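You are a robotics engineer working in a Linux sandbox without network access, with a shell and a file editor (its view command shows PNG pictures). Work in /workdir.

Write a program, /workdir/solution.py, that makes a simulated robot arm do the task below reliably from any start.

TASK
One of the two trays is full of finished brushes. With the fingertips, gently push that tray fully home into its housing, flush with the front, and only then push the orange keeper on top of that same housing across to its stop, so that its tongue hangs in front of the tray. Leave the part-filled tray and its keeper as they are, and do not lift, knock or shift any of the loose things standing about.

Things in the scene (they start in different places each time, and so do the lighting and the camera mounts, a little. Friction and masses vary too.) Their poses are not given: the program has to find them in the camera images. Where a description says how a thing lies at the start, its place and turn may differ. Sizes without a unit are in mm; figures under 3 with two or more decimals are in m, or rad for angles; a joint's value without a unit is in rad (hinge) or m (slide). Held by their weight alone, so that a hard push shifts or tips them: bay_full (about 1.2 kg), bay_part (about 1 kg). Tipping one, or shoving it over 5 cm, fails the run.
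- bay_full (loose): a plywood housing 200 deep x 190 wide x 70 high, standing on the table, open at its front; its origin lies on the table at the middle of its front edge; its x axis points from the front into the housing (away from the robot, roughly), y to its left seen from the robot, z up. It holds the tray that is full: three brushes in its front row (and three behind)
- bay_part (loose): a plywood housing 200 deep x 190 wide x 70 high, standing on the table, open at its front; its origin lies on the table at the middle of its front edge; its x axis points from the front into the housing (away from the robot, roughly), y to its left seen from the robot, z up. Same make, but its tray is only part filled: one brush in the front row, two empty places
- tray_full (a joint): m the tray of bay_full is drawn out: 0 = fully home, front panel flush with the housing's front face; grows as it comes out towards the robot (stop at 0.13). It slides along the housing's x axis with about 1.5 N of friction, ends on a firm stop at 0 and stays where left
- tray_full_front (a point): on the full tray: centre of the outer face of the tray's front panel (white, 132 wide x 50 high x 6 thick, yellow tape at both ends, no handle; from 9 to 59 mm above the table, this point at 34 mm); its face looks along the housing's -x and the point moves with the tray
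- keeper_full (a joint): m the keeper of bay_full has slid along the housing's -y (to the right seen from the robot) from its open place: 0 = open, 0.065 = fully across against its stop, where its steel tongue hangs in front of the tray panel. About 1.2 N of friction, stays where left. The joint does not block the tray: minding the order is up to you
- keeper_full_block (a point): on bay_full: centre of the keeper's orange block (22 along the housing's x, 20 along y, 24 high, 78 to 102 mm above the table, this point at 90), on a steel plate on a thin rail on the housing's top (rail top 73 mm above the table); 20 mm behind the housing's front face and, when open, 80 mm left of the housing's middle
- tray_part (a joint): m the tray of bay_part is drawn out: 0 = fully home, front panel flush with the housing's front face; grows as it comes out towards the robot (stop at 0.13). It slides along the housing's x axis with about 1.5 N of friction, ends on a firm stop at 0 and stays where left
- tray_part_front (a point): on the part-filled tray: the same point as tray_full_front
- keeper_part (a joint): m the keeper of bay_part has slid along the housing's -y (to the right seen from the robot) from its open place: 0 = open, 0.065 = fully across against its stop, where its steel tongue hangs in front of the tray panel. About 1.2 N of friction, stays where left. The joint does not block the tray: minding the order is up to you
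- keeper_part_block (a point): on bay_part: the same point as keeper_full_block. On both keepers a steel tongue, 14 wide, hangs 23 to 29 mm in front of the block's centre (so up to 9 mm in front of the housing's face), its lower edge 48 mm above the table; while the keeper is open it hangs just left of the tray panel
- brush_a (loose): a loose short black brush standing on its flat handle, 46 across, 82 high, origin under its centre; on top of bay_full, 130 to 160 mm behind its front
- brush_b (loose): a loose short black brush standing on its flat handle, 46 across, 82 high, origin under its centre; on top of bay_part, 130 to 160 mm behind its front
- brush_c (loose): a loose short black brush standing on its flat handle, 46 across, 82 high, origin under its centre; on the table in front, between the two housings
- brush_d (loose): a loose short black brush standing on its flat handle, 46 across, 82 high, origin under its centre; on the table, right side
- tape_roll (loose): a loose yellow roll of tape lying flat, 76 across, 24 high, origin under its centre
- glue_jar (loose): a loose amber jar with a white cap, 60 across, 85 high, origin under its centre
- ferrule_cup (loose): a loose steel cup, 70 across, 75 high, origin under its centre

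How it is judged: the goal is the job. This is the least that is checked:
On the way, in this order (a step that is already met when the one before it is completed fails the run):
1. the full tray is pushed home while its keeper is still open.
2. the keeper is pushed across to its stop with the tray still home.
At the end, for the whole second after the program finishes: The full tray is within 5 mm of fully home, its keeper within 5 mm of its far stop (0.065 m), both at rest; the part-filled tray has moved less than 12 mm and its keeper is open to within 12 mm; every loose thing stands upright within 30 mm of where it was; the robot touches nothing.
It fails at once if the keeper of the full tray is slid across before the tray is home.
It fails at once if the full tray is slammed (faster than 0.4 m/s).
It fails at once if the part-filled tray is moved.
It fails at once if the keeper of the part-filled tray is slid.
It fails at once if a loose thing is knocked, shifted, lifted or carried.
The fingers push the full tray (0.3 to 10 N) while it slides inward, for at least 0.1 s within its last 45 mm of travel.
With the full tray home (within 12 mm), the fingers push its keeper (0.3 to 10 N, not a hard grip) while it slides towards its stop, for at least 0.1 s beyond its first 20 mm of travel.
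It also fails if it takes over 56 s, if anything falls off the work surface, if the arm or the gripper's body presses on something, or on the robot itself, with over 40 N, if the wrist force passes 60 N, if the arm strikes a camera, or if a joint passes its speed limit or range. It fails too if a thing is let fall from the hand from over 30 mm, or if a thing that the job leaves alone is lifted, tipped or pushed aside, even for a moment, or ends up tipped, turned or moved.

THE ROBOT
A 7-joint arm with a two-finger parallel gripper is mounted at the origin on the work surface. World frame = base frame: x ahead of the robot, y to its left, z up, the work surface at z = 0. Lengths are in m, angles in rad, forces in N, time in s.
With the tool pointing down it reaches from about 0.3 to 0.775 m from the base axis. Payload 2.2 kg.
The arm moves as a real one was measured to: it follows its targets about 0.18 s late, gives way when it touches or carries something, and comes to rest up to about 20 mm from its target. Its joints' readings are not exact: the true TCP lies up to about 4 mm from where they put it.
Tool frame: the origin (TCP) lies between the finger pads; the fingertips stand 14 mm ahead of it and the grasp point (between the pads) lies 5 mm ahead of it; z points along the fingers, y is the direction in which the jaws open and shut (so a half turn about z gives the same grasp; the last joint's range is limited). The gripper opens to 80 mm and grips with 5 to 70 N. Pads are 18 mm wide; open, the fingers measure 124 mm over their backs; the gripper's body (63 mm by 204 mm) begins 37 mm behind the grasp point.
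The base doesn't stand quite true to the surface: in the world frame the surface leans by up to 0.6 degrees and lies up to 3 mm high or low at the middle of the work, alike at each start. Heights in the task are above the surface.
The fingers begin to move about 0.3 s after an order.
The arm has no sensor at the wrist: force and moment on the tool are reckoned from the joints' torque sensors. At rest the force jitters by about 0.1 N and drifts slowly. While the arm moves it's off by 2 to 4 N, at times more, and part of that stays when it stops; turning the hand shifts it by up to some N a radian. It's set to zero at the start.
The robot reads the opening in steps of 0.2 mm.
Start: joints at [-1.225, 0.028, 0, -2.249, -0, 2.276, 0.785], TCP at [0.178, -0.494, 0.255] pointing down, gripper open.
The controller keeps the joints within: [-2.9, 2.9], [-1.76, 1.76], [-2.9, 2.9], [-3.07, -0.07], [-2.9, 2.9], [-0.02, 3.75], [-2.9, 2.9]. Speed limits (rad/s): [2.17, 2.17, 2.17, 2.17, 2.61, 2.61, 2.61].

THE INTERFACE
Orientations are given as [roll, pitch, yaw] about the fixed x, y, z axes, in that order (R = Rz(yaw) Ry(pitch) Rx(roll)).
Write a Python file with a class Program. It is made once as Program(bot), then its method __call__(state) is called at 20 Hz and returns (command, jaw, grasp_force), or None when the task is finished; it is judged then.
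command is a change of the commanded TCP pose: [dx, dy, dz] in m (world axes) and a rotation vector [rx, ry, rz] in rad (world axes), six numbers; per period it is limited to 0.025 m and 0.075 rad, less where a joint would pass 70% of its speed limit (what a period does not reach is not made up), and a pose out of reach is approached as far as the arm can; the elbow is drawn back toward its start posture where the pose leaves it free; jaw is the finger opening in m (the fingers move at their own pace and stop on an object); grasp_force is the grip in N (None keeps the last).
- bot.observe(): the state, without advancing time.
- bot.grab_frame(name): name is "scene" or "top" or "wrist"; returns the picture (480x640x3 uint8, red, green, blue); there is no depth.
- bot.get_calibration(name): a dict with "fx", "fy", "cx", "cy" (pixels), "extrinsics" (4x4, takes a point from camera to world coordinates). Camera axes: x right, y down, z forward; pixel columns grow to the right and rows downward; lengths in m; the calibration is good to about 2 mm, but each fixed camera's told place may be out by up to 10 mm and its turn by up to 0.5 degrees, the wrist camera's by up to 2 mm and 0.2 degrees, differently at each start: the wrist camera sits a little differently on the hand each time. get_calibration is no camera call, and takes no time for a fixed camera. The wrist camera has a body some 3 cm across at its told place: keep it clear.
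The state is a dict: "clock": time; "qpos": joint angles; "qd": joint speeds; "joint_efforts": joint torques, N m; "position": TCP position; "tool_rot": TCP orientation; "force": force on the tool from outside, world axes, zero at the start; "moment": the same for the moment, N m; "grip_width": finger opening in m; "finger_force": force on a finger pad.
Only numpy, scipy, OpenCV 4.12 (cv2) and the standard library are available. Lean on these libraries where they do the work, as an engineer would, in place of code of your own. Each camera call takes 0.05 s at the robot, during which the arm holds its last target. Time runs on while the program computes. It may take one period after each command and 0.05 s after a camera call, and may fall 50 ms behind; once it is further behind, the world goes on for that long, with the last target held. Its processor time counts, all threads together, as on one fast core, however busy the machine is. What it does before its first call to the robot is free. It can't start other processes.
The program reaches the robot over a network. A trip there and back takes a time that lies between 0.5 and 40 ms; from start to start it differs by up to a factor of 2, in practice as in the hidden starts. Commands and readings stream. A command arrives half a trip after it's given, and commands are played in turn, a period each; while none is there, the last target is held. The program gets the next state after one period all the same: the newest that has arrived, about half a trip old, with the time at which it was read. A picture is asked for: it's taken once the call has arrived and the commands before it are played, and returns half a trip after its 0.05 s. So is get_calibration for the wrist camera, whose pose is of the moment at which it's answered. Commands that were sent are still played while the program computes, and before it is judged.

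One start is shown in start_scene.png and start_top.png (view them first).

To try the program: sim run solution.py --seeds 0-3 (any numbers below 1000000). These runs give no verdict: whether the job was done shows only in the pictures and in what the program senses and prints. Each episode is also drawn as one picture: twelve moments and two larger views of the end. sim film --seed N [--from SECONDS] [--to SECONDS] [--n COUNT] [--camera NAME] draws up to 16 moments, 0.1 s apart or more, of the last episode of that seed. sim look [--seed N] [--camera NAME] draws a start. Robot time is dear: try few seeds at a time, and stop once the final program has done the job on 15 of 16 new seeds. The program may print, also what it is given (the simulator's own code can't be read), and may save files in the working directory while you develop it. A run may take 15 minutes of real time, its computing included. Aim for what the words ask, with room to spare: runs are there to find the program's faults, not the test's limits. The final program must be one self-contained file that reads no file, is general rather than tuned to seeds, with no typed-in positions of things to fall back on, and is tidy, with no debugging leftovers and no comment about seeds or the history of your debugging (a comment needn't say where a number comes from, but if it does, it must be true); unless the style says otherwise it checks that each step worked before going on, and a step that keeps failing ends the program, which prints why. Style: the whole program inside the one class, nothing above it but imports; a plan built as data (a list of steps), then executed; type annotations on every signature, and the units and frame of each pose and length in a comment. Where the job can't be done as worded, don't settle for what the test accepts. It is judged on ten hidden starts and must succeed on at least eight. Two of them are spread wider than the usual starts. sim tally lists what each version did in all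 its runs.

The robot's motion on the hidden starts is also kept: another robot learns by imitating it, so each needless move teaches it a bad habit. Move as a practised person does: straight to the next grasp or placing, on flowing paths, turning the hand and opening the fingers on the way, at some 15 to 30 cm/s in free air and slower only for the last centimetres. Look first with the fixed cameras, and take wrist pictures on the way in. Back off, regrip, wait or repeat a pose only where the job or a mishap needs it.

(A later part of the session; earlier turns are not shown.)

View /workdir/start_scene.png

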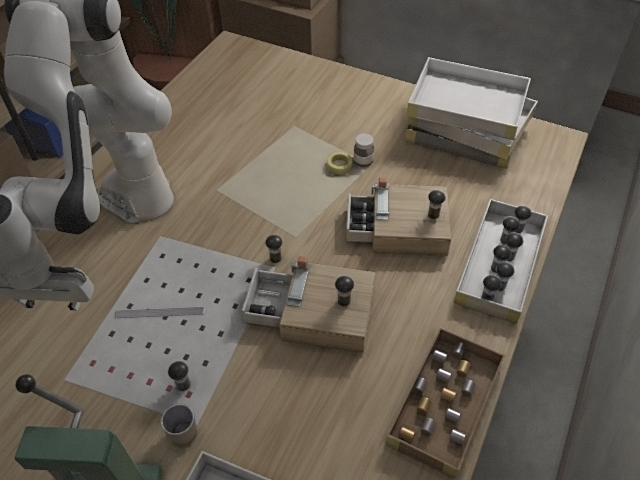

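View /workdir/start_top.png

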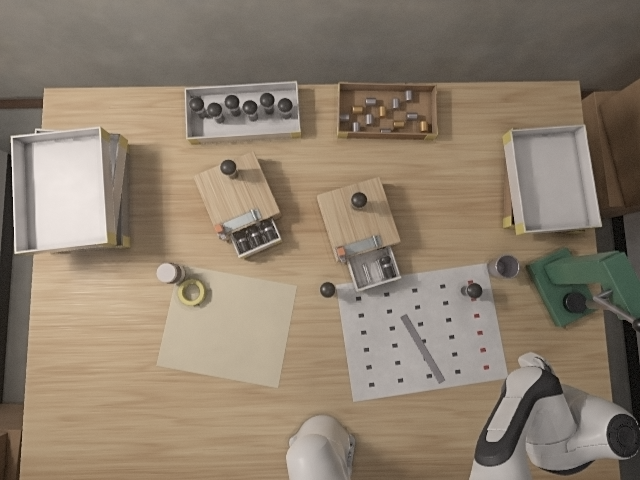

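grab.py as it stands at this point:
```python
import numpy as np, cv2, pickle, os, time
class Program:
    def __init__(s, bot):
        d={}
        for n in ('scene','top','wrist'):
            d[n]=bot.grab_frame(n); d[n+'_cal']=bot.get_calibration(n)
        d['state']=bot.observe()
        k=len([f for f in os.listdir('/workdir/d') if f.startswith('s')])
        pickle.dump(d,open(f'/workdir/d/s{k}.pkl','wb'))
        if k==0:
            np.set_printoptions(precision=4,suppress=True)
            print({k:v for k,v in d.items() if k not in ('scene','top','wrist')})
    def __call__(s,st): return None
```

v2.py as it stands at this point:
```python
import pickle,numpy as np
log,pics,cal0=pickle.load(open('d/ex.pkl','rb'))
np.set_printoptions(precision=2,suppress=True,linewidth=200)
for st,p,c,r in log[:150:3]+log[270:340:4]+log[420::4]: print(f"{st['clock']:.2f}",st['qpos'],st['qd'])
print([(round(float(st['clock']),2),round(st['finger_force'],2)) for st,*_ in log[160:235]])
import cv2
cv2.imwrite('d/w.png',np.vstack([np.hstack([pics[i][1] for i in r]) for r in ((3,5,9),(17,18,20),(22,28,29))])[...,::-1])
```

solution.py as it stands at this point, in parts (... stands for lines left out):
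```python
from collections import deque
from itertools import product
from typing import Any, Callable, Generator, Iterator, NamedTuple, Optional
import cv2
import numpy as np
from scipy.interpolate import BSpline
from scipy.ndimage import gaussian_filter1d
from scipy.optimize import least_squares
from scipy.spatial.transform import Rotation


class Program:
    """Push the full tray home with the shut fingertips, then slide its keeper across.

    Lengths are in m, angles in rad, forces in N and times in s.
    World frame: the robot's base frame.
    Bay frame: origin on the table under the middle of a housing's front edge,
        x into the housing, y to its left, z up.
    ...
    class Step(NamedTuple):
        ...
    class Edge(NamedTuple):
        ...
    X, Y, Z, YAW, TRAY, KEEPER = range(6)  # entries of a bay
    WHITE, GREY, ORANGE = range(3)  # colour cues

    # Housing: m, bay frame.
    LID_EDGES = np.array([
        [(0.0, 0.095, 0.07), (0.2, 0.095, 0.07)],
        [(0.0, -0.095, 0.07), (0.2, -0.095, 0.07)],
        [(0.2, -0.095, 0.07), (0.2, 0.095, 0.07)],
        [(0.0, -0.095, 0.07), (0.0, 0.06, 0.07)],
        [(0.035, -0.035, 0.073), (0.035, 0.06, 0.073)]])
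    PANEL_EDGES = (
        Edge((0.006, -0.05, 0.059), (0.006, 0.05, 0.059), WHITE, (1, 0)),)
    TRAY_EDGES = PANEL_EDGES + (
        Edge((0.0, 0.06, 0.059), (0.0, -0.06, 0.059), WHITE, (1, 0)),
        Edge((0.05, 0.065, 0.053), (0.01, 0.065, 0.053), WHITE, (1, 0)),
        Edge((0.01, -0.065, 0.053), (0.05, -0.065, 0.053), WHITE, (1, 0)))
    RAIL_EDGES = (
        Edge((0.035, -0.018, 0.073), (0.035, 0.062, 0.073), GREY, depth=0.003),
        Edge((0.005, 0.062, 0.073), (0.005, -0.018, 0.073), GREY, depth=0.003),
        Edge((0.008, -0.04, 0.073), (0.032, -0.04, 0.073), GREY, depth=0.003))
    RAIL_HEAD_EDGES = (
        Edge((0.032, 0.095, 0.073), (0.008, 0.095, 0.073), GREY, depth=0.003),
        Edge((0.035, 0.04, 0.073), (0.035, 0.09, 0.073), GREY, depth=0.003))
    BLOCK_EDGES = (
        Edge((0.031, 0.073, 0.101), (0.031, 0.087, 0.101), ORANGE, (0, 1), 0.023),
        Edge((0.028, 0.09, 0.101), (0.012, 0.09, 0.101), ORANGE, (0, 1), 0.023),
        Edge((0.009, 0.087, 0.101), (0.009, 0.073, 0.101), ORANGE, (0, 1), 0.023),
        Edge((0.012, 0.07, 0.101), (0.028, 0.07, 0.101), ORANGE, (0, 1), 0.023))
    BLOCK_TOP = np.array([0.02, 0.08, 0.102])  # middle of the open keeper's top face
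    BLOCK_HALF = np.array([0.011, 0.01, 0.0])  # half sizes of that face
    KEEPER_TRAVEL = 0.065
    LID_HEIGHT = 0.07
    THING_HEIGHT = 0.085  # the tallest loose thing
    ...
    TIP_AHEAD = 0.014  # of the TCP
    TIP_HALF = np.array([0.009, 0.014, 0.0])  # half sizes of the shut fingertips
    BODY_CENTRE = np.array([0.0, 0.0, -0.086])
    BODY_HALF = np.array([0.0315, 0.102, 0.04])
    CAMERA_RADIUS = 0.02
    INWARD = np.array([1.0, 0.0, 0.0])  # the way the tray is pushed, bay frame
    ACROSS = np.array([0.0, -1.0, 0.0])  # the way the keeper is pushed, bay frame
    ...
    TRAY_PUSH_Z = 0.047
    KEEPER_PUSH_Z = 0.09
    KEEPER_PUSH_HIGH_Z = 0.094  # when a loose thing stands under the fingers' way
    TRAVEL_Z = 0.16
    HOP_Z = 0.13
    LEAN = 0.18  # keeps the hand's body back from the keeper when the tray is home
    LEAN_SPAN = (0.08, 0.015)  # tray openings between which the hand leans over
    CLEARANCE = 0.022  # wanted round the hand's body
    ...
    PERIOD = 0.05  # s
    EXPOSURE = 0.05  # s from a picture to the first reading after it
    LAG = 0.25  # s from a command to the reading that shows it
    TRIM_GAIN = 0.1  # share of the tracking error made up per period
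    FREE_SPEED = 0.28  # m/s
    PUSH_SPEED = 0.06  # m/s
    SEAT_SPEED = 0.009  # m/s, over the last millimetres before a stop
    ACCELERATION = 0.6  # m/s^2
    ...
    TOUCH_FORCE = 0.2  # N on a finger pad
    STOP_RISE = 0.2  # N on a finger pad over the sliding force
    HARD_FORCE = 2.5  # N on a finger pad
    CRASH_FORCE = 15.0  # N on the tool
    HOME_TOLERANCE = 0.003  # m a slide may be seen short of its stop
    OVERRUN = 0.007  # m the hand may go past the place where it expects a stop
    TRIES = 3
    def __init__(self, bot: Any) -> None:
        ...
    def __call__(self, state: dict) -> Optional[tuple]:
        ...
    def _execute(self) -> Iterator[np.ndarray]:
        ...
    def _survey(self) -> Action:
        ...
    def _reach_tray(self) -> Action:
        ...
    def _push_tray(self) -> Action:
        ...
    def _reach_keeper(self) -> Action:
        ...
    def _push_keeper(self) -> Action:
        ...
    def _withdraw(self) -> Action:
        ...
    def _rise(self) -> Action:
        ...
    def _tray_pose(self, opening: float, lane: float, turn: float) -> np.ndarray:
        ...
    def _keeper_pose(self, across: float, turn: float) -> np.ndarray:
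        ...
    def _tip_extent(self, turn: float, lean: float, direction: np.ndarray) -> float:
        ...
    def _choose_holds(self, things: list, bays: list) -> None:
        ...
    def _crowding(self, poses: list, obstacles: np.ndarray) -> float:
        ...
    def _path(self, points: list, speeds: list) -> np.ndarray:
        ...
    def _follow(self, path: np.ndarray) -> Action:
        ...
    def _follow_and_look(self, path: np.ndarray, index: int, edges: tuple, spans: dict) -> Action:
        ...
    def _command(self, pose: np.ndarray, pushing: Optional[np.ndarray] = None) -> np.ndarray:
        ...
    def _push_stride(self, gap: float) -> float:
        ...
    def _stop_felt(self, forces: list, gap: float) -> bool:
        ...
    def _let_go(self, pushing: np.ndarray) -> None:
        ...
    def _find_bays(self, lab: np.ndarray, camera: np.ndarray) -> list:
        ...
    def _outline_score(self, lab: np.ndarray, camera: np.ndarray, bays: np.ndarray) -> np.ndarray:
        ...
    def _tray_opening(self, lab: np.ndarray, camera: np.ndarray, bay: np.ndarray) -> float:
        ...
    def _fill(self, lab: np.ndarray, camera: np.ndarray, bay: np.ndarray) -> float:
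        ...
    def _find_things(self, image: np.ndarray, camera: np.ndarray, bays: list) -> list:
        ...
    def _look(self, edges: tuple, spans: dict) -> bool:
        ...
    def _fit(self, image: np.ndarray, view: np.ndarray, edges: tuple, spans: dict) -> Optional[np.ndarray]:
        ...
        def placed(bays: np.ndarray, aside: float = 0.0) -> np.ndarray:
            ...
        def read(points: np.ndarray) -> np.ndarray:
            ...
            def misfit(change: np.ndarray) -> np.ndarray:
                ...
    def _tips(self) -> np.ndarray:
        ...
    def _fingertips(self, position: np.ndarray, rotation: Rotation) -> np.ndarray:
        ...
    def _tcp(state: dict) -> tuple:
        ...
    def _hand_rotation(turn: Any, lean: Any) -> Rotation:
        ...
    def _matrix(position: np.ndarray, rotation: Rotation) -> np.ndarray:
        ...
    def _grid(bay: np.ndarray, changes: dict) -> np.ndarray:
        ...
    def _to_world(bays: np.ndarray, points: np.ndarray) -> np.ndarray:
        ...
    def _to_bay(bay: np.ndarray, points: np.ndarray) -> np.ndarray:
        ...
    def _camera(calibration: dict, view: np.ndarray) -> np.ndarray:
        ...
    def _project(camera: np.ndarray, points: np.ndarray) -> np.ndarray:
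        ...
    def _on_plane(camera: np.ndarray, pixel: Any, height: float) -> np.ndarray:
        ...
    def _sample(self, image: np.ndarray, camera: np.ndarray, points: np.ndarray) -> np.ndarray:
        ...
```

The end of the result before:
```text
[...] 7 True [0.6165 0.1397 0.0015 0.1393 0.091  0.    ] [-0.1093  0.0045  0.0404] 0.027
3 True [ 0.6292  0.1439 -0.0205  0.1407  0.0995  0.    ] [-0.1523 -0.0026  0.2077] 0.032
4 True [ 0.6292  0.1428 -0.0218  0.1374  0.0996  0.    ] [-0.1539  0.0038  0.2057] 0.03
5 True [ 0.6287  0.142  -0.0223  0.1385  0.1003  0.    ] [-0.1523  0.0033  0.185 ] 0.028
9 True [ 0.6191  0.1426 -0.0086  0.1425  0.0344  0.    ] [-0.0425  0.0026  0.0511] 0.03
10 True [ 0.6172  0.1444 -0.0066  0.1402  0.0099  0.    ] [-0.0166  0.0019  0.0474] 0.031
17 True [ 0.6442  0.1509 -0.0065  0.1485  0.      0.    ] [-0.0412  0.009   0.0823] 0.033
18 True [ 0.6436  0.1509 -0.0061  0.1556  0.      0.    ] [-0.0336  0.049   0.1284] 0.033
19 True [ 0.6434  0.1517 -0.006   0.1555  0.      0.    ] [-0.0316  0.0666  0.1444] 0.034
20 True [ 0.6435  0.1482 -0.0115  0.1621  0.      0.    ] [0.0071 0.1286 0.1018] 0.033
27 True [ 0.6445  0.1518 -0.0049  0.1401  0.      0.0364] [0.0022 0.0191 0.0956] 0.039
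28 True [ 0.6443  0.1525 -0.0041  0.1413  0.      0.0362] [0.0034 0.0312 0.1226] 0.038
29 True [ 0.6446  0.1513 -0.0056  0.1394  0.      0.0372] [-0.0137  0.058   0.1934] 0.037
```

```bash
cd /workdir; python3 - <<'E'
s=open('solution.py').read()
s=s.replace("Edge((0.035, -0.018, 0.073), (0.035, 0.062, 0.073)","Edge((0.034, -0.018, 0.073), (0.034, 0.062, 0.073)").replace("Edge((0.005, 0.062, 0.073), (0.005, -0.018, 0.073)","Edge((0.006, 0.062, 0.073), (0.006, -0.018, 0.073)").replace("Edge((0.035, 0.04, 0.073), (0.035, 0.09, 0.073)","Edge((0.034, 0.04, 0.073), (0.034, 0.09, 0.073)").replace("[(0.035, -0.035, 0.073), (0.035, 0.06, 0.073)]","[(0.034, -0.035, 0.073), (0.034, 0.06, 0.073)]")
open('solution.py','w').write(s)
E
OMP_NUM_THREADS=1 python3 off.py | tail -12
cat > mk.sh <<'E'
sed 's/^class Program:/class Base:/' solution.py > dbg.py
cat >> dbg.py <<'F'

import pickle, os
class Program(Base):
    def __init__(s,bot):
        s.L=[];s.F=[];s.S=[];super().__init__(bot)
    def _fit(s,image,view,edges,spans):
        b=super()._fit(image,view,edges,spans)
        s.F.append((image,view,[tuple(e) for e in edges],spans,s.bay.copy(),b,s.state['clock'],s.wrist))
        print(f"look {s.state['clock']:.2f}",None if b is None else ((b-s.bay)*1e3).round(1),None if b is None else (b*1e3).round(1))
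        return b
    def _choose_holds(s,t,b):
        super()._choose_holds(t,b);s.things=t;s.bays=b;print('bay',s.bay.round(3),'lane %.3f turns %.1f %.1f z %.3f'%(s.lane,s.tray_turn,s.keeper_turn,s.keeper_z))
    def _stop_felt(s,f,gap):
        r=super()._stop_felt(f,gap)
        if r or gap<-s.OVERRUN: print(f"stop {r} t {s.state['clock']:.2f} gap {gap*1e3:.1f} f {s.state['finger_force']:.2f} med {np.median(f) if f else 0:.2f} tips",(s._tips()*1e3).round(1))
        return r
    def __call__(s,st):
        c=super().__call__(st)
        s.L.append((st,s.pose.copy(),s.bay.copy(),s.trim.copy()))
        if c is None:
            print('peak pad',round(max(l[0]['finger_force'] for l in s.L),2))
            k=len([f for f in os.listdir('/workdir/d') if f.startswith('run')])
            pickle.dump((s.L,s.F,s.things,s.bays),open(f'/workdir/d/run{k}.pkl','wb'));print('log',k)
        return c
np.set_printoptions(suppress=True,linewidth=200)
F
E
cat > show.py <<'E'
import sys,pickle,numpy as np,cv2
from solution import Program as P
from scipy.spatial.transform import Rotation as R
np.set_printoptions(precision=1,suppress=True,linewidth=200)
ims=[]
for a in sys.argv[2:]:
  L,F,th,bays=pickle.load(open(f'd/run{a}.pkl','rb'))
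  if int(sys.argv[1]):
   for st,pose,bay,trim in L[::int(sys.argv[1])]:
    p,r=P._tcp(st);print(f"{st['clock']:.2f}",pose[:3]*1e3,P._to_bay(bay,p+r.apply([0,0,.014]))*1e3,'trim',trim*1e3,f"pad {st['finger_force']:.2f} F {np.linalg.norm(st['force']):.1f} qd {abs(st['qd']).max():.2f} w {st['grip_width']*1e3:.0f}")
  row=[]
  for im,view,edges,spans,b0,b,t,cal in F[:4]:
    im=im.copy();cam=P._camera(cal,view);bb=b0 if b is None else b
    for s,e,c,sl,d in edges:
      q=P._project(cam,P._to_world(bb,np.linspace(s,e,8)-[sl[0]*bb[4],sl[1]*bb[5],0]))
      for u in q: cv2.circle(im,u.round().astype(int).tolist(),2,(255,0,0) if b is None else (0,255,0),-1)
    row.append(cv2.resize(im[...,::-1],(480,360),interpolation=cv2.INTER_AREA))
  while len(row)<4: row.append(np.zeros((360,480,3),np.uint8))
  ims.append(np.hstack(row))
cv2.imwrite('d/w.png',np.vstack(ims))
E
sh mk.sh; sim run dbg.py --seeds 2; python3 show.py 2 0
```

View /workdir/d/w.png

```text
3 True [ 0.6199  0.1457 -0.0063  0.1395  0.0929  0.    ] [-0.1433 -0.0059  0.1934] 0.023
4 True [ 0.6195  0.1451 -0.0074  0.1369  0.093   0.    ] [-0.1447  0.0002  0.1914] 0.022
5 True [ 0.6193  0.1441 -0.0093  0.1369  0.0934  0.    ] [-0.1432 -0.0003  0.172 ] 0.025
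9 True [ 0.6156  0.146  -0.0026  0.14    0.0311  0.    ] [-0.0395 -0.0013  0.0452] 0.027
10 True [ 0.6154  0.1478 -0.001   0.1407  0.0084  0.    ] [-0.0153 -0.0018  0.0417] 0.028
17 True [ 0.644   0.1509 -0.0063  0.1474  0.      0.    ] [-0.0411  0.009   0.0821] 0.027
18 True [ 0.6437  0.1509 -0.0058  0.1579  0.      0.    ] [-0.0335  0.0491  0.1281] 0.024
19 True [ 0.6435  0.1517 -0.0058  0.1571  0.      0.    ] [-0.0316  0.0667  0.1442] 0.027
20 True [ 0.6441  0.1481 -0.0115  0.1689  0.      0.    ] [0.0075 0.1287 0.1017] 0.025
27 True [ 0.6441  0.1519 -0.0049  0.1344  0.      0.0364] [0.0025 0.019  0.0955] 0.035
28 True [ 0.6446  0.1525 -0.0041  0.1422  0.      0.0361] [0.0031 0.0312 0.1226] 0.035
29 True [ 0.6443  0.1516 -0.0051  0.1288  0.      0.0372] [-0.0141  0.0575  0.1929] 0.037
seed 2: ran (16.47 s, 0.24 s of it while the program computed)
  peaks (forces smoothed over 0.04 s; joint_speed as a share of its limit): {'wrist_N': 2.93, 'joint_speed': 0.19}
  printed:
    bay [0.628 0.149 0.    0.16  0.091 0.   ] lane -0.005 turns 0.3 0.1 z 0.090
    look 3.86 [ -8.3 -11.2  -3.4 -30.    0.    0. ] [620.  137.6  -3.4 130.   91.    0. ]
    look 6.19 None None
    look 6.33 [-1.1 -1.5  4.1  0.5 -0.7  0. ] [618.8 136.1   0.7 130.4  27.7   0. ]
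    stop True t 7.58 gap -1.9 f 1.31 med 0.84 tips [-8.5 -5.9 46.1]
    look 9.06 [-1.   8.7 -2.4 11.8  0.   0. ] [617.8 144.8  -1.7 142.3   0.    0. ]
    stop True t 11.86 gap -0.2 f 1.25 med 0.62 tips [19.3 39.6 91.1]
    look 15.09 [ -0.3  -2.   -1.4 -22.3   0.   -1. ] [617.5 142.8  -3.1 120.    0.   64. ]
    Done: the full tray is home and its keeper is across.
    peak pad 1.44
    log 0
seed 2 drawn, picture: /workdir/pics/film_14_2.png
1 run
0.02 [0. 0. 0.] [ 177.4 -492.5  239.1] trim [0. 0. 0.] pad 0.00 F 0.0 qd 0.00 w 81
0.38 [-542.7 -559.5  238.6] [-547.2 -561.3  239.1] trim [ 0.2  0.1 -0. ] pad 0.00 F 0.1 qd 0.00 w 80
0.47 [-535.9 -556.8  237.7] [-547.2 -561.3  239.1] trim [ 0.6  0.4 -0.1] pad 0.00 F 0.1 qd 0.00 w 72
0.57 [-522.5 -551.4  235.9] [-546.4 -561.   238.9] trim [ 0.9  0.5 -0.1] pad 0.00 F 1.1 qd 0.04 w 62
0.68 [-503.6 -543.5  233.5] [-542.3 -559.4  238.2] trim [ 1.1  0.7 -0.1] pad 0.00 F 1.1 qd 0.08 w 52
0.78 [-479.8 -533.   230.4] [-532.5 -555.9  236.5] trim [1.2 0.8 0. ] pad 0.00 F 2.0 qd 0.14 w 42
0.88 [-454.9 -521.5  227. ] [-515.9 -550.2  234. ] trim [1.2 1.  0.2] pad 0.00 F 3.4 qd 0.22 w 32
0.97 [-430.2 -509.5  223.7] [-493.4 -541.9  230.7] trim [1.  1.5 0.5] pad 0.00 F 2.5 qd 0.29 w 22
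1.07 [-405.9 -496.9  220.4] [-467.4 -530.9  227.1] trim [0.7 2.  0.8] pad 0.00 F 3.6 qd 0.33 w 12
1.18 [-382.  -483.6  217. ] [-440.7 -518.1  223.8] trim [0.4 2.6 1.2] pad 0.00 F 2.8 qd 0.33 w 3
1.27 [-358.6 -469.7  213.7] [-415.3 -504.4  220.8] trim [0.1 3.  1.4] pad 0.00 F 0.5 qd 0.32 w 0
1.38 [-335.8 -455.1  210.4] [-391.4 -490.   218.4] trim [-0.1  3.2  1.5] pad 0.00 F 1.5 qd 0.32 w 0
1.48 [-313.6 -439.7  207.1] [-368.6 -475.1  216.5] trim [-0.1  3.1  1.3] pad 0.00 F 2.3 qd 0.32 w 0
1.57 [-292.2 -423.5  203.8] [-346.5 -459.5  214.7] trim [0.  2.8 0.8] pad 0.00 F 1.5 qd 0.33 w 0
1.68 [-271.7 -406.5  200.6] [-324.6 -443.6  212.4] trim [0.4 2.3 0. ] pad 0.00 F 2.3 qd 0.34 w 0
1.77 [-252.3 -388.4  197.3] [-303.6 -427.1  209. ] trim [ 0.9  1.6 -0.7] pad 0.00 F 1.8 qd 0.34 w 0
1.88 [-234.1 -369.5  194.2] [-283.7 -409.9  204.6] trim [ 1.5  0.9 -1.3] pad 0.00 F 1.9 qd 0.35 w 0
1.98 [-217.5 -349.5  191.1] [-265.  -392.   199.7] trim [ 2.4  0.1 -1.6] pad 0.00 F 0.7 qd 0.35 w 0
2.08 [-202.5 -328.5  188.2] [-247.4 -373.3  194.8] trim [ 3.6 -0.7 -1.5] pad 0.00 F 1.5 qd 0.35 w 0
2.17 [-189.5 -306.6  185.4] [-230.5 -354.4  190.8] trim [ 4.8 -1.4 -1.2] pad 0.00 F 1.6 qd 0.36 w 0
2.27 [-178.7 -284.   182.7] [-214.3 -335.   187.5] trim [ 6.  -1.9 -0.8] pad 0.00 F 1.8 qd 0.36 w 0
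2.38 [-170.2 -260.7  180.2] [-199.3 -315.1  184.8] trim [ 6.9 -2.3 -0.4] pad 0.00 F 0.8 qd 0.36 w 0
2.48 [-164.3 -237.1  178. ] [-186.  -294.2  182.3] trim [ 7.5 -2.4 -0.1] pad 0.00 F 2.6 qd 0.36 w 0
2.58 [-160.8 -213.4  176. ] [-174.7 -272.5  180.1] trim [ 7.7 -2.4  0.2] pad 0.00 F 1.6 qd 0.36 w 0
2.67 [-158.9 -190.   174.1] [-164.7 -250.5  178.6] trim [ 7.3 -2.4  0.4] pad 0.00 F 0.9 qd 0.36 w 0
2.77 [-157.  -167.1  171.8] [-156.4 -228.2  177.5] trim [ 6.3 -2.4  0.3] pad 0.00 F 1.9 qd 0.35 w 0
2.88 [-155.2 -144.7  169. ] [-150.8 -205.5  175.2] trim [ 4.5 -2.4  0.3] pad 0.00 F 1.0 qd 0.35 w 0
2.98 [-153.4 -123.   165.8] [-147.6 -182.7  171.3] trim [ 2.5 -2.5  0.6] pad 0.00 F 1.7 qd 0.35 w 0
3.08 [-151.7 -102.   161.9] [-146.1 -160.   166.8] trim [ 0.3 -2.5  1.3] pad 0.00 F 1.0 qd 0.35 w 0
3.17 [-150.   -81.9  157.4] [-145.7 -137.8  162.4] trim [-1.5 -2.4  2.3] pad 0.00 F 1.0 qd 0.35 w 0
3.27 [-148.5  -62.7  151.9] [-146.1 -116.3  158.7] trim [-3.  -2.3  3.4] pad 0.00 F 0.8 qd 0.36 w 0
3.38 [-147.   -44.8  145.3] [-146.8  -95.5  155.5] trim [-4.  -2.1  4.4] pad 0.00 F 1.8 qd 0.36 w 0
3.48 [-145.7  -28.6  137.1] [-147.7  -75.4  152.7] trim [-4.5 -1.9  5.1] pad 0.00 F 1.0 qd 0.36 w 0
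3.58 [-144.6  -15.2  126.7] [-149.1  -56.5  150.1] trim [-4.5 -1.7  5.2] pad 0.00 F 1.3 qd 0.36 w 0
3.67 [-143.9   -6.8  113.6] [-150.5  -39.3  147.3] trim [-3.8 -1.8  4.6] pad 0.00 F 1.0 qd 0.33 w 0
3.77 [-143.7   -5.    99.6] [-140.8  -18.2  145.4] trim [-2.6 -2.2  3.7] pad 0.00 F 2.8 qd 0.29 w 0
3.96 [-143.1   -5.    86.9] [-141.7    0.   126.2] trim [-0.9 -2.2  2.7] pad 0.00 F 3.4 qd 0.30 w 0
4.06 [-141.7   -5.    75.6] [-142.4    1.   115. ] trim [ 0.7 -2.1  1. ] pad 0.00 F 2.8 qd 0.27 w 0
4.16 [-139.2   -5.    65.7] [-142.3   -2.7  103.3] trim [ 1.9 -1.8  0.4] pad 0.00 F 2.8 qd 0.31 w 0
4.26 [-135.7   -5.    57.6] [-142.6   -6.6   89.9] trim [ 2.5 -1.  -0.1] pad 0.00 F 3.3 qd 0.33 w 0
4.36 [-130.8   -5.    51.4] [-143.8   -8.6   76.4] trim [ 3.2  0.  -0.6] pad 0.00 F 3.2 qd 0.31 w 0
4.46 [-124.8   -5.    48. ] [-143.9   -8.7   65. ] trim [ 4.2  1.1 -0.7] pad 0.00 F 4.4 qd 0.29 w 0
4.56 [-118.7   -5.    47. ] [-141.1   -7.6   56.6] trim [ 5.3  1.9 -0.7] pad 0.00 F 4.7 qd 0.26 w 0
4.66 [-112.7   -5.    47. ] [-135.5   -6.3   51.3] trim [ 5.3  2.3 -0.7] pad 0.00 F 3.2 qd 0.25 w 0
4.76 [-106.7   -5.    47. ] [-127.7   -5.2   48.6] trim [ 5.2  2.4 -0.9] pad 0.00 F 2.6 qd 0.25 w 0
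4.86 [-100.7   -5.    47. ] [-119.6   -4.6   47.7] trim [ 5.2  2.4 -1.1] pad 0.00 F 2.1 qd 0.22 w 0
4.96 [-94.7  -5.   47. ] [-112.3   -4.4   47.4] trim [ 5.3  2.3 -1.2] pad 0.00 F 1.8 qd 0.20 w 0
5.06 [-88.7  -5.   47. ] [-106.    -4.7   47.1] trim [ 5.3  2.2 -1.2] pad 0.00 F 2.3 qd 0.20 w 0
5.16 [-82.7  -5.   47. ] [-100.6   -5.    46.9] trim [ 5.3  2.2 -1.2] pad 0.86 F 3.3 qd 0.18 w 0
5.26 [-76.7  -5.   47. ] [-95.7  -4.9  47. ] trim [ 5.3  2.2 -1.2] pad 0.87 F 3.4 qd 0.16 w 0
5.36 [-70.7  -5.   47. ] [-90.6  -4.7  46.8] trim [ 5.3  2.1 -1.2] pad 0.86 F 5.0 qd 0.14 w 0
5.46 [-64.7  -5.   47. ] [-85.7  -4.4  46.8] trim [ 5.3  2.  -1.1] pad 0.85 F 5.2 qd 0.13 w 0
5.56 [-58.7  -5.   47. ] [-80.7  -4.2  46.7] trim [ 5.3  1.8 -1.1] pad 0.87 F 5.7 qd 0.12 w 0
5.66 [-52.7  -5.   47. ] [-75.1  -3.9  46.6] trim [ 5.3  1.6 -1. ] pad 0.87 F 5.2 qd 0.14 w 0
5.76 [-46.7  -5.   47. ] [-69.2  -3.6  46.4] trim [ 5.4  1.4 -0.9] pad 0.87 F 5.1 qd 0.15 w 0
5.86 [-40.7  -5.   47. ] [-63.4  -3.3  46.2] trim [ 5.4  1.1 -0.7] pad 0.87 F 5.2 qd 0.15 w 0
5.96 [-34.7  -5.   47. ] [-57.5  -3.1  46.1] trim [ 5.5  0.7 -0.6] pad 0.86 F 6.1 qd 0.15 w 0
6.06 [-28.7  -5.   47. ] [-51.7  -2.9  46. ] trim [ 5.5  0.3 -0.4] pad 0.87 F 5.8 qd 0.15 w 0
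6.24 [-22.9  -5.   47. ] [-39.7  -1.5  41.7] trim [ 5.6 -0.1 -0.1] pad 0.79 F 4.2 qd 0.13 w 0
6.42 [-18.9  -5.   47. ] [-32.6  -2.1  41.6] trim [ 5.6 -0.5  0.1] pad 0.75 F 3.5 qd 0.06 w 0
6.53 [-15.1  -5.   47. ] [-30.3  -2.2  41.8] trim [ 5.6 -0.8  0.4] pad 0.83 F 4.8 qd 0.07 w 0
6.62 [-11.7  -5.   47. ] [-27.4  -2.9  42.4] trim [ 5.7 -1.   0.7] pad 0.84 F 5.3 qd 0.08 w 0
6.72 [-9.5 -5.  47. ] [-23.8  -4.   43.4] trim [ 5.7 -1.1  1.1] pad 0.84 F 5.0 qd 0.10 w 0
6.83 [-8.1 -5.  47. ] [-19.9  -4.9  44.3] trim [ 5.7 -1.1  1.5] pad 0.81 F 3.9 qd 0.10 w 0
6.92 [-7.2 -5.  47. ] [-16.5  -5.5  44.9] trim [ 5.7 -1.   1.9] pad 0.78 F 4.2 qd 0.09 w 0
7.03 [-6.3 -5.  47. ] [-14.   -5.6  45.1] trim [ 5.7 -0.9  2.2] pad 0.75 F 4.1 qd 0.06 w 0
7.12 [-5.4 -5.  47. ] [-12.5  -5.6  45.1] trim [ 5.6 -0.8  2.5] pad 0.76 F 4.4 qd 0.04 w 0
7.22 [-4.5 -5.  47. ] [-11.5  -5.6  45.2] trim [ 5.6 -0.6  2.9] pad 0.76 F 4.9 qd 0.04 w 0
7.33 [-3.6 -5.  47. ] [-10.7  -5.6  45.3] trim [ 5.6 -0.5  3.2] pad 0.77 F 5.1 qd 0.04 w 0
7.42 [-2.7 -5.  47. ] [-9.8 -5.7 45.6] trim [ 5.6 -0.4  3.5] pad 0.77 F 5.1 qd 0.04 w 0
7.53 [-1.8 -5.  47. ] [-8.9 -5.8 45.9] trim [ 5.6 -0.2  3.7] pad 0.77 F 5.2 qd 0.04 w 0
7.62 [-13.4  -5.   48. ] [-8.5 -5.9 46. ] trim [-0.2 -0.9  3.9] pad 1.28 F 6.1 qd 0.04 w 0
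7.72 [-20.7  -5.   52.8] [-8.6 -5.8 45.9] trim [-0.7 -0.8  4.1] pad 1.03 F 4.9 qd 0.04 w 0
7.83 [-27.  -5.  63.] [-9.5 -5.7 45.3] trim [-1.1 -0.7  4.5] pad 0.00 F 3.1 qd 0.03 w 0
7.92 [-29.6  -5.   75.4] [-12.2  -5.5  45.5] trim [-1.4 -0.6  4.8] pad 0.00 F 2.0 qd 0.15 w 0
8.03 [-29.7  -5.   88.7] [-16.7  -5.5  49.7] trim [-2.1 -0.6  5.1] pad 0.00 F 1.9 qd 0.25 w 0
8.12 [-28.1  -3.5 102.5] [-19.5  -5.6  59.7] trim [-3.6 -0.7  5.4] pad 0.00 F 2.6 qd 0.34 w 0
8.22 [-24.6   3.4 114.6] [-20.8  -5.8  73.6] trim [-5.4 -0.8  5.9] pad 0.00 F 2.9 qd 0.37 w 0
8.32 [-19.7  14.8 122.7] [-21.5  -5.6  89. ] trim [-7.1 -0.9  6.4] pad 0.00 F 2.7 qd 0.37 w 0
8.43 [-14.4  27.9 127.2] [-21.3  -2.7 104.5] trim [-8.4 -1.   6.9] pad 0.00 F 1.2 qd 0.31 w 0
8.53 [ -9.1  41.5 129.3] [-21.1   5.1 117.5] trim [-9.1 -0.8  7.1] pad 0.00 F 1.1 qd 0.26 w 0
8.62 [ -4.   55.1 130. ] [-21.8  17.3 126.1] trim [-8.7 -0.6  6.9] pad 0.00 F 1.8 qd 0.43 w 0
8.72 [  1.   68.3 129.8] [-21.7  32.6 130.5] trim [-7.2 -0.7  6.4] pad 0.00 F 1.4 qd 0.48 w 0
8.82 [  5.9  81.2 129. ] [-20.7  48.1 133.6] trim [-4.8 -1.   5.7] pad 0.00 F 1.0 qd 0.48 w 0
8.93 [ 10.5  93.4 127.4] [-17.9  62.3 136.3] trim [-1.8 -1.4  4.6] pad 0.00 F 0.9 qd 0.45 w 0
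9.11 [ 14.7 104.8 124.5] [ -6.9  75.7 138.7] trim [ 1.1 -1.9  3.1] pad 0.00 F 2.3 qd 0.36 w 0
9.21 [ 18.3 114.3 119.3] [ -1.4  84.  135.8] trim [ 3.7 -1.7  1.9] pad 0.00 F 2.0 qd 0.25 w 0
9.31 [ 20.  118.8 110.9] [  3.5  90.9 132. ] trim [ 5.7 -1.6  1.1] pad 0.00 F 1.8 qd 0.29 w 0
9.41 [ 20.  118.5 102.7] [  8.9 100.1 126.9] trim [ 7.1 -1.4  0.9] pad 0.00 F 2.1 qd 0.32 w 0
9.51 [ 20.  117.2  96.2] [ 13.3 109.8 119.4] trim [ 8.2 -0.5  0.9] pad 0.00 F 2.5 qd 0.31 w 0
9.61 [ 20.  114.7  91.6] [ 15.5 115.2 109.6] trim [9.1 0.2 0.6] pad 0.00 F 3.3 qd 0.27 w 0
9.71 [ 20.  110.8  90. ] [ 16.8 115.8 100.1] trim [9.8 0.7 0.5] pad 0.00 F 3.3 qd 0.21 w 0
9.81 [ 20.  104.8  90. ] [ 18.4 113.5  92.9] trim [10.2  0.7  0.5] pad 0.00 F 3.7 qd 0.14 w 0
9.91 [20.  98.8 90. ] [ 20.  110.4  88.6] trim [10.3  0.7  0.8] pad 0.00 F 2.6 qd 0.07 w 0
10.01 [20.  92.8 90. ] [ 21.3 106.7  87.1] trim [10.1  0.7  1.3] pad 0.00 F 3.0 qd 0.04 w 0
10.11 [20.  86.8 90. ] [ 22.1 103.4  87.1] trim [9.7 0.7 1.9] pad 0.67 F 4.7 qd 0.04 w 0
10.21 [20.  80.8 90. ] [23.  99.8 87.1] trim [9.2 0.6 2.5] pad 0.69 F 4.7 qd 0.06 w 0
10.31 [20.  74.8 90. ] [24.1 95.  87.1] trim [8.4 0.5 3.1] pad 0.71 F 4.3 qd 0.08 w 0
10.41 [20.  68.8 90. ] [25.4 89.3 87.1] trim [7.4 0.3 3.6] pad 0.71 F 4.4 qd 0.09 w 0
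10.51 [20.  62.8 90. ] [26.9 83.1 87.2] trim [6.2 0.1 4.2] pad 0.71 F 4.7 qd 0.10 w 0
10.61 [20.  56.8 90. ] [28.2 76.9 87.2] trim [ 4.6 -0.1  4.8] pad 0.76 F 4.2 qd 0.10 w 0
10.71 [20.  50.8 90. ] [28.7 70.8 87. ] trim [ 2.9 -0.3  5.3] pad 0.81 F 4.5 qd 0.09 w 0
10.81 [20.  45.8 90. ] [28.6 64.7 87.2] trim [ 1.2 -0.6  5.9] pad 0.64 F 3.8 qd 0.10 w 0
10.91 [20.  42.6 90. ] [28.5 58.6 87.3] trim [-0.5 -0.8  6.5] pad 0.62 F 3.4 qd 0.10 w 0
11.01 [20.  40.6 90. ] [28.2 52.7 87.6] trim [-2.2 -1.1  7. ] pad 0.63 F 2.5 qd 0.09 w 0
11.11 [20.  39.6 90. ] [27.2 47.8 88.1] trim [-3.6 -1.3  7.4] pad 0.60 F 3.0 qd 0.09 w 0
11.21 [20.  38.7 90. ] [25.7 44.7 88.9] trim [-4.8 -1.4  7.6] pad 0.58 F 3.0 qd 0.09 w 0
11.31 [20.  37.8 90. ] [24.  43.2 89.6] trim [-5.7 -1.6  7.7] pad 0.57 F 3.1 qd 0.08 w 0
11.41 [20.  36.9 90. ] [22.4 42.8 90.3] trim [-6.3 -1.6  7.7] pad 0.57 F 2.8 qd 0.07 w 0
11.51 [20. 36. 90.] [21.  42.5 90.7] trim [-6.5 -1.7  7.6] pad 0.58 F 2.5 qd 0.05 w 0
11.61 [20.  35.1 90. ] [20.1 41.9 91. ] trim [-6.6 -1.7  7.4] pad 0.59 F 2.9 qd 0.04 w 0
11.71 [20.  34.2 90. ] [19.6 41.  91.1] trim [-6.5 -1.7  7.2] pad 0.60 F 2.6 qd 0.02 w 0
11.81 [20.  33.3 90. ] [19.4 40.  91.1] trim [-6.4 -1.7  6.9] pad 0.56 F 3.1 qd 0.02 w 0
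11.91 [19.7 43.9 91.9] [19.3 39.6 91.1] trim [-6.5 -0.7  6.9] pad 0.94 F 3.9 qd 0.02 w 0
12.01 [17.6 47.8 99.8] [19.3 39.7 91.1] trim [-6.4 -0.1  6.7] pad 0.82 F 3.1 qd 0.01 w 0
12.11 [ 14.   50.5 111.3] [19.1 41.  91.3] trim [-6.3  0.2  6.5] pad 0.00 F 0.8 qd 0.03 w 0
12.21 [ 10.7  51.8 121. ] [18.7 44.  93.3] trim [-6.2  0.5  6.6] pad 0.00 F 1.8 qd 0.09 w 0
12.31 [  8.   52.5 129.1] [18.3 48.2 99.9] trim [-6.4  0.7  6.8] pad 0.00 F 2.1 qd 0.20 w 0
12.41 [  5.7  52.9 135.8] [ 16.8  51.7 109.9] trim [-6.9  0.5  7.3] pad 0.00 F 1.4 qd 0.26 w 0
12.51 [  3.8  53.1 141.3] [ 14.2  53.6 121. ] trim [-7.6  0.   7.6] pad 0.00 F 1.8 qd 0.28 w 0
12.61 [  2.2  53.3 145.8] [ 11.3  54.1 131.1] trim [-8.3 -0.4  7.8] pad 0.00 F 1.9 qd 0.25 w 0
12.71 [  0.9  53.4 149.4] [  8.1  53.7 139. ] trim [-9.  -0.7  7.7] pad 0.00 F 0.7 qd 0.20 w 0
12.81 [ -0.2  53.5 152.4] [  5.1  53.2 144.6] trim [-9.5 -0.8  7.5] pad 0.00 F 1.1 qd 0.16 w 0
12.91 [ -1.1  53.5 154.9] [  2.4  52.8 148.6] trim [-9.8 -0.7  7.4] pad 0.00 F 1.1 qd 0.12 w 0
13.01 [ -1.8  53.5 156.9] [  0.2  52.6 151.4] trim [-9.8 -0.6  7.3] pad 0.00 F 1.1 qd 0.09 w 0
13.11 [ -2.4  53.6 158.6] [ -1.5  52.7 153.7] trim [-9.7 -0.4  7.2] pad 0.00 F 0.9 qd 0.07 w 0
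13.21 [ -2.8  53.6 159.9] [ -2.7  52.9 155.6] trim [-9.5 -0.2  7.3] pad 0.00 F 1.2 qd 0.06 w 0
13.31 [ -3.2  53.6 161. ] [ -3.6  53.1 157.3] trim [-9.2 -0.1  7.4] pad 0.00 F 1.3 qd 0.05 w 0
13.41 [ -3.6  53.6 161.9] [ -4.1  53.3 158.9] trim [-9.   0.1  7.5] pad 0.00 F 1.2 qd 0.04 w 0
13.51 [ -3.8  53.6 162.7] [ -4.4  53.4 160.2] trim [-8.7  0.1  7.6] pad 0.00 F 1.7 qd 0.03 w 0
13.61 [ -4.   53.6 163.3] [ -4.5  53.5 161.3] trim [-8.5  0.2  7.6] pad 0.00 F 1.7 qd 0.02 w 0
13.71 [ -4.2  53.6 163.8] [ -4.6  53.6 162.2] trim [-8.3  0.2  7.6] pad 0.00 F 1.6 qd 0.02 w 0
13.81 [ -4.4  53.6 164.2] [ -4.6  53.6 162.9] trim [-8.2  0.2  7.7] pad 0.00 F 1.6 qd 0.01 w 0
13.91 [ -4.5  53.6 164.5] [ -4.7  53.7 163.5] trim [-8.   0.2  7.7] pad 0.00 F 1.6 qd 0.01 w 0
14.01 [ -4.6  53.6 164.8] [ -4.7  53.7 163.9] trim [-8.   0.2  7.7] pad 0.00 F 2.0 qd 0.01 w 0
14.11 [ -4.6  53.6 165. ] [ -4.7  53.7 164.3] trim [-7.9  0.2  7.7] pad 0.00 F 1.9 qd 0.01 w 0
14.21 [ -4.7  53.6 165.2] [ -4.7  53.7 164.6] trim [-7.8  0.2  7.7] pad 0.00 F 1.9 qd 0.01 w 0
14.31 [ -4.8  53.6 165.3] [ -4.8  53.7 164.8] trim [-7.8  0.2  7.7] pad 0.00 F 2.0 qd 0.01 w 0
14.41 [ -4.8  53.6 165.5] [ -4.8  53.8 165. ] trim [-7.8  0.1  7.7] pad 0.00 F 1.8 qd 0.00 w 0
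14.51 [ -4.8  53.6 165.6] [ -4.8  53.8 165.2] trim [-7.7  0.1  7.7] pad 0.00 F 1.9 qd 0.00 w 0
14.61 [ -4.9  53.6 165.7] [ -4.8  53.8 165.4] trim [-7.7  0.1  7.8] pad 0.00 F 1.9 qd 0.00 w 0
14.71 [ -4.9  53.6 165.8] [ -4.8  53.8 165.5] trim [-7.7  0.   7.8] pad 0.00 F 2.0 qd 0.00 w 0
14.81 [ -4.9  53.6 165.9] [ -4.8  53.8 165.6] trim [-7.7 -0.   7.8] pad 0.00 F 2.1 qd 0.00 w 0
14.91 [ -5.   53.6 166. ] [ -4.8  53.8 165.7] trim [-7.7 -0.   7.8] pad 0.00 F 2.1 qd 0.00 w 0
15.01 [ -5.   53.6 166. ] [ -5.5  55.6 167.2] trim [-7.8 -0.1  7.8] pad 0.00 F 2.1 qd 0.00 w 0
```

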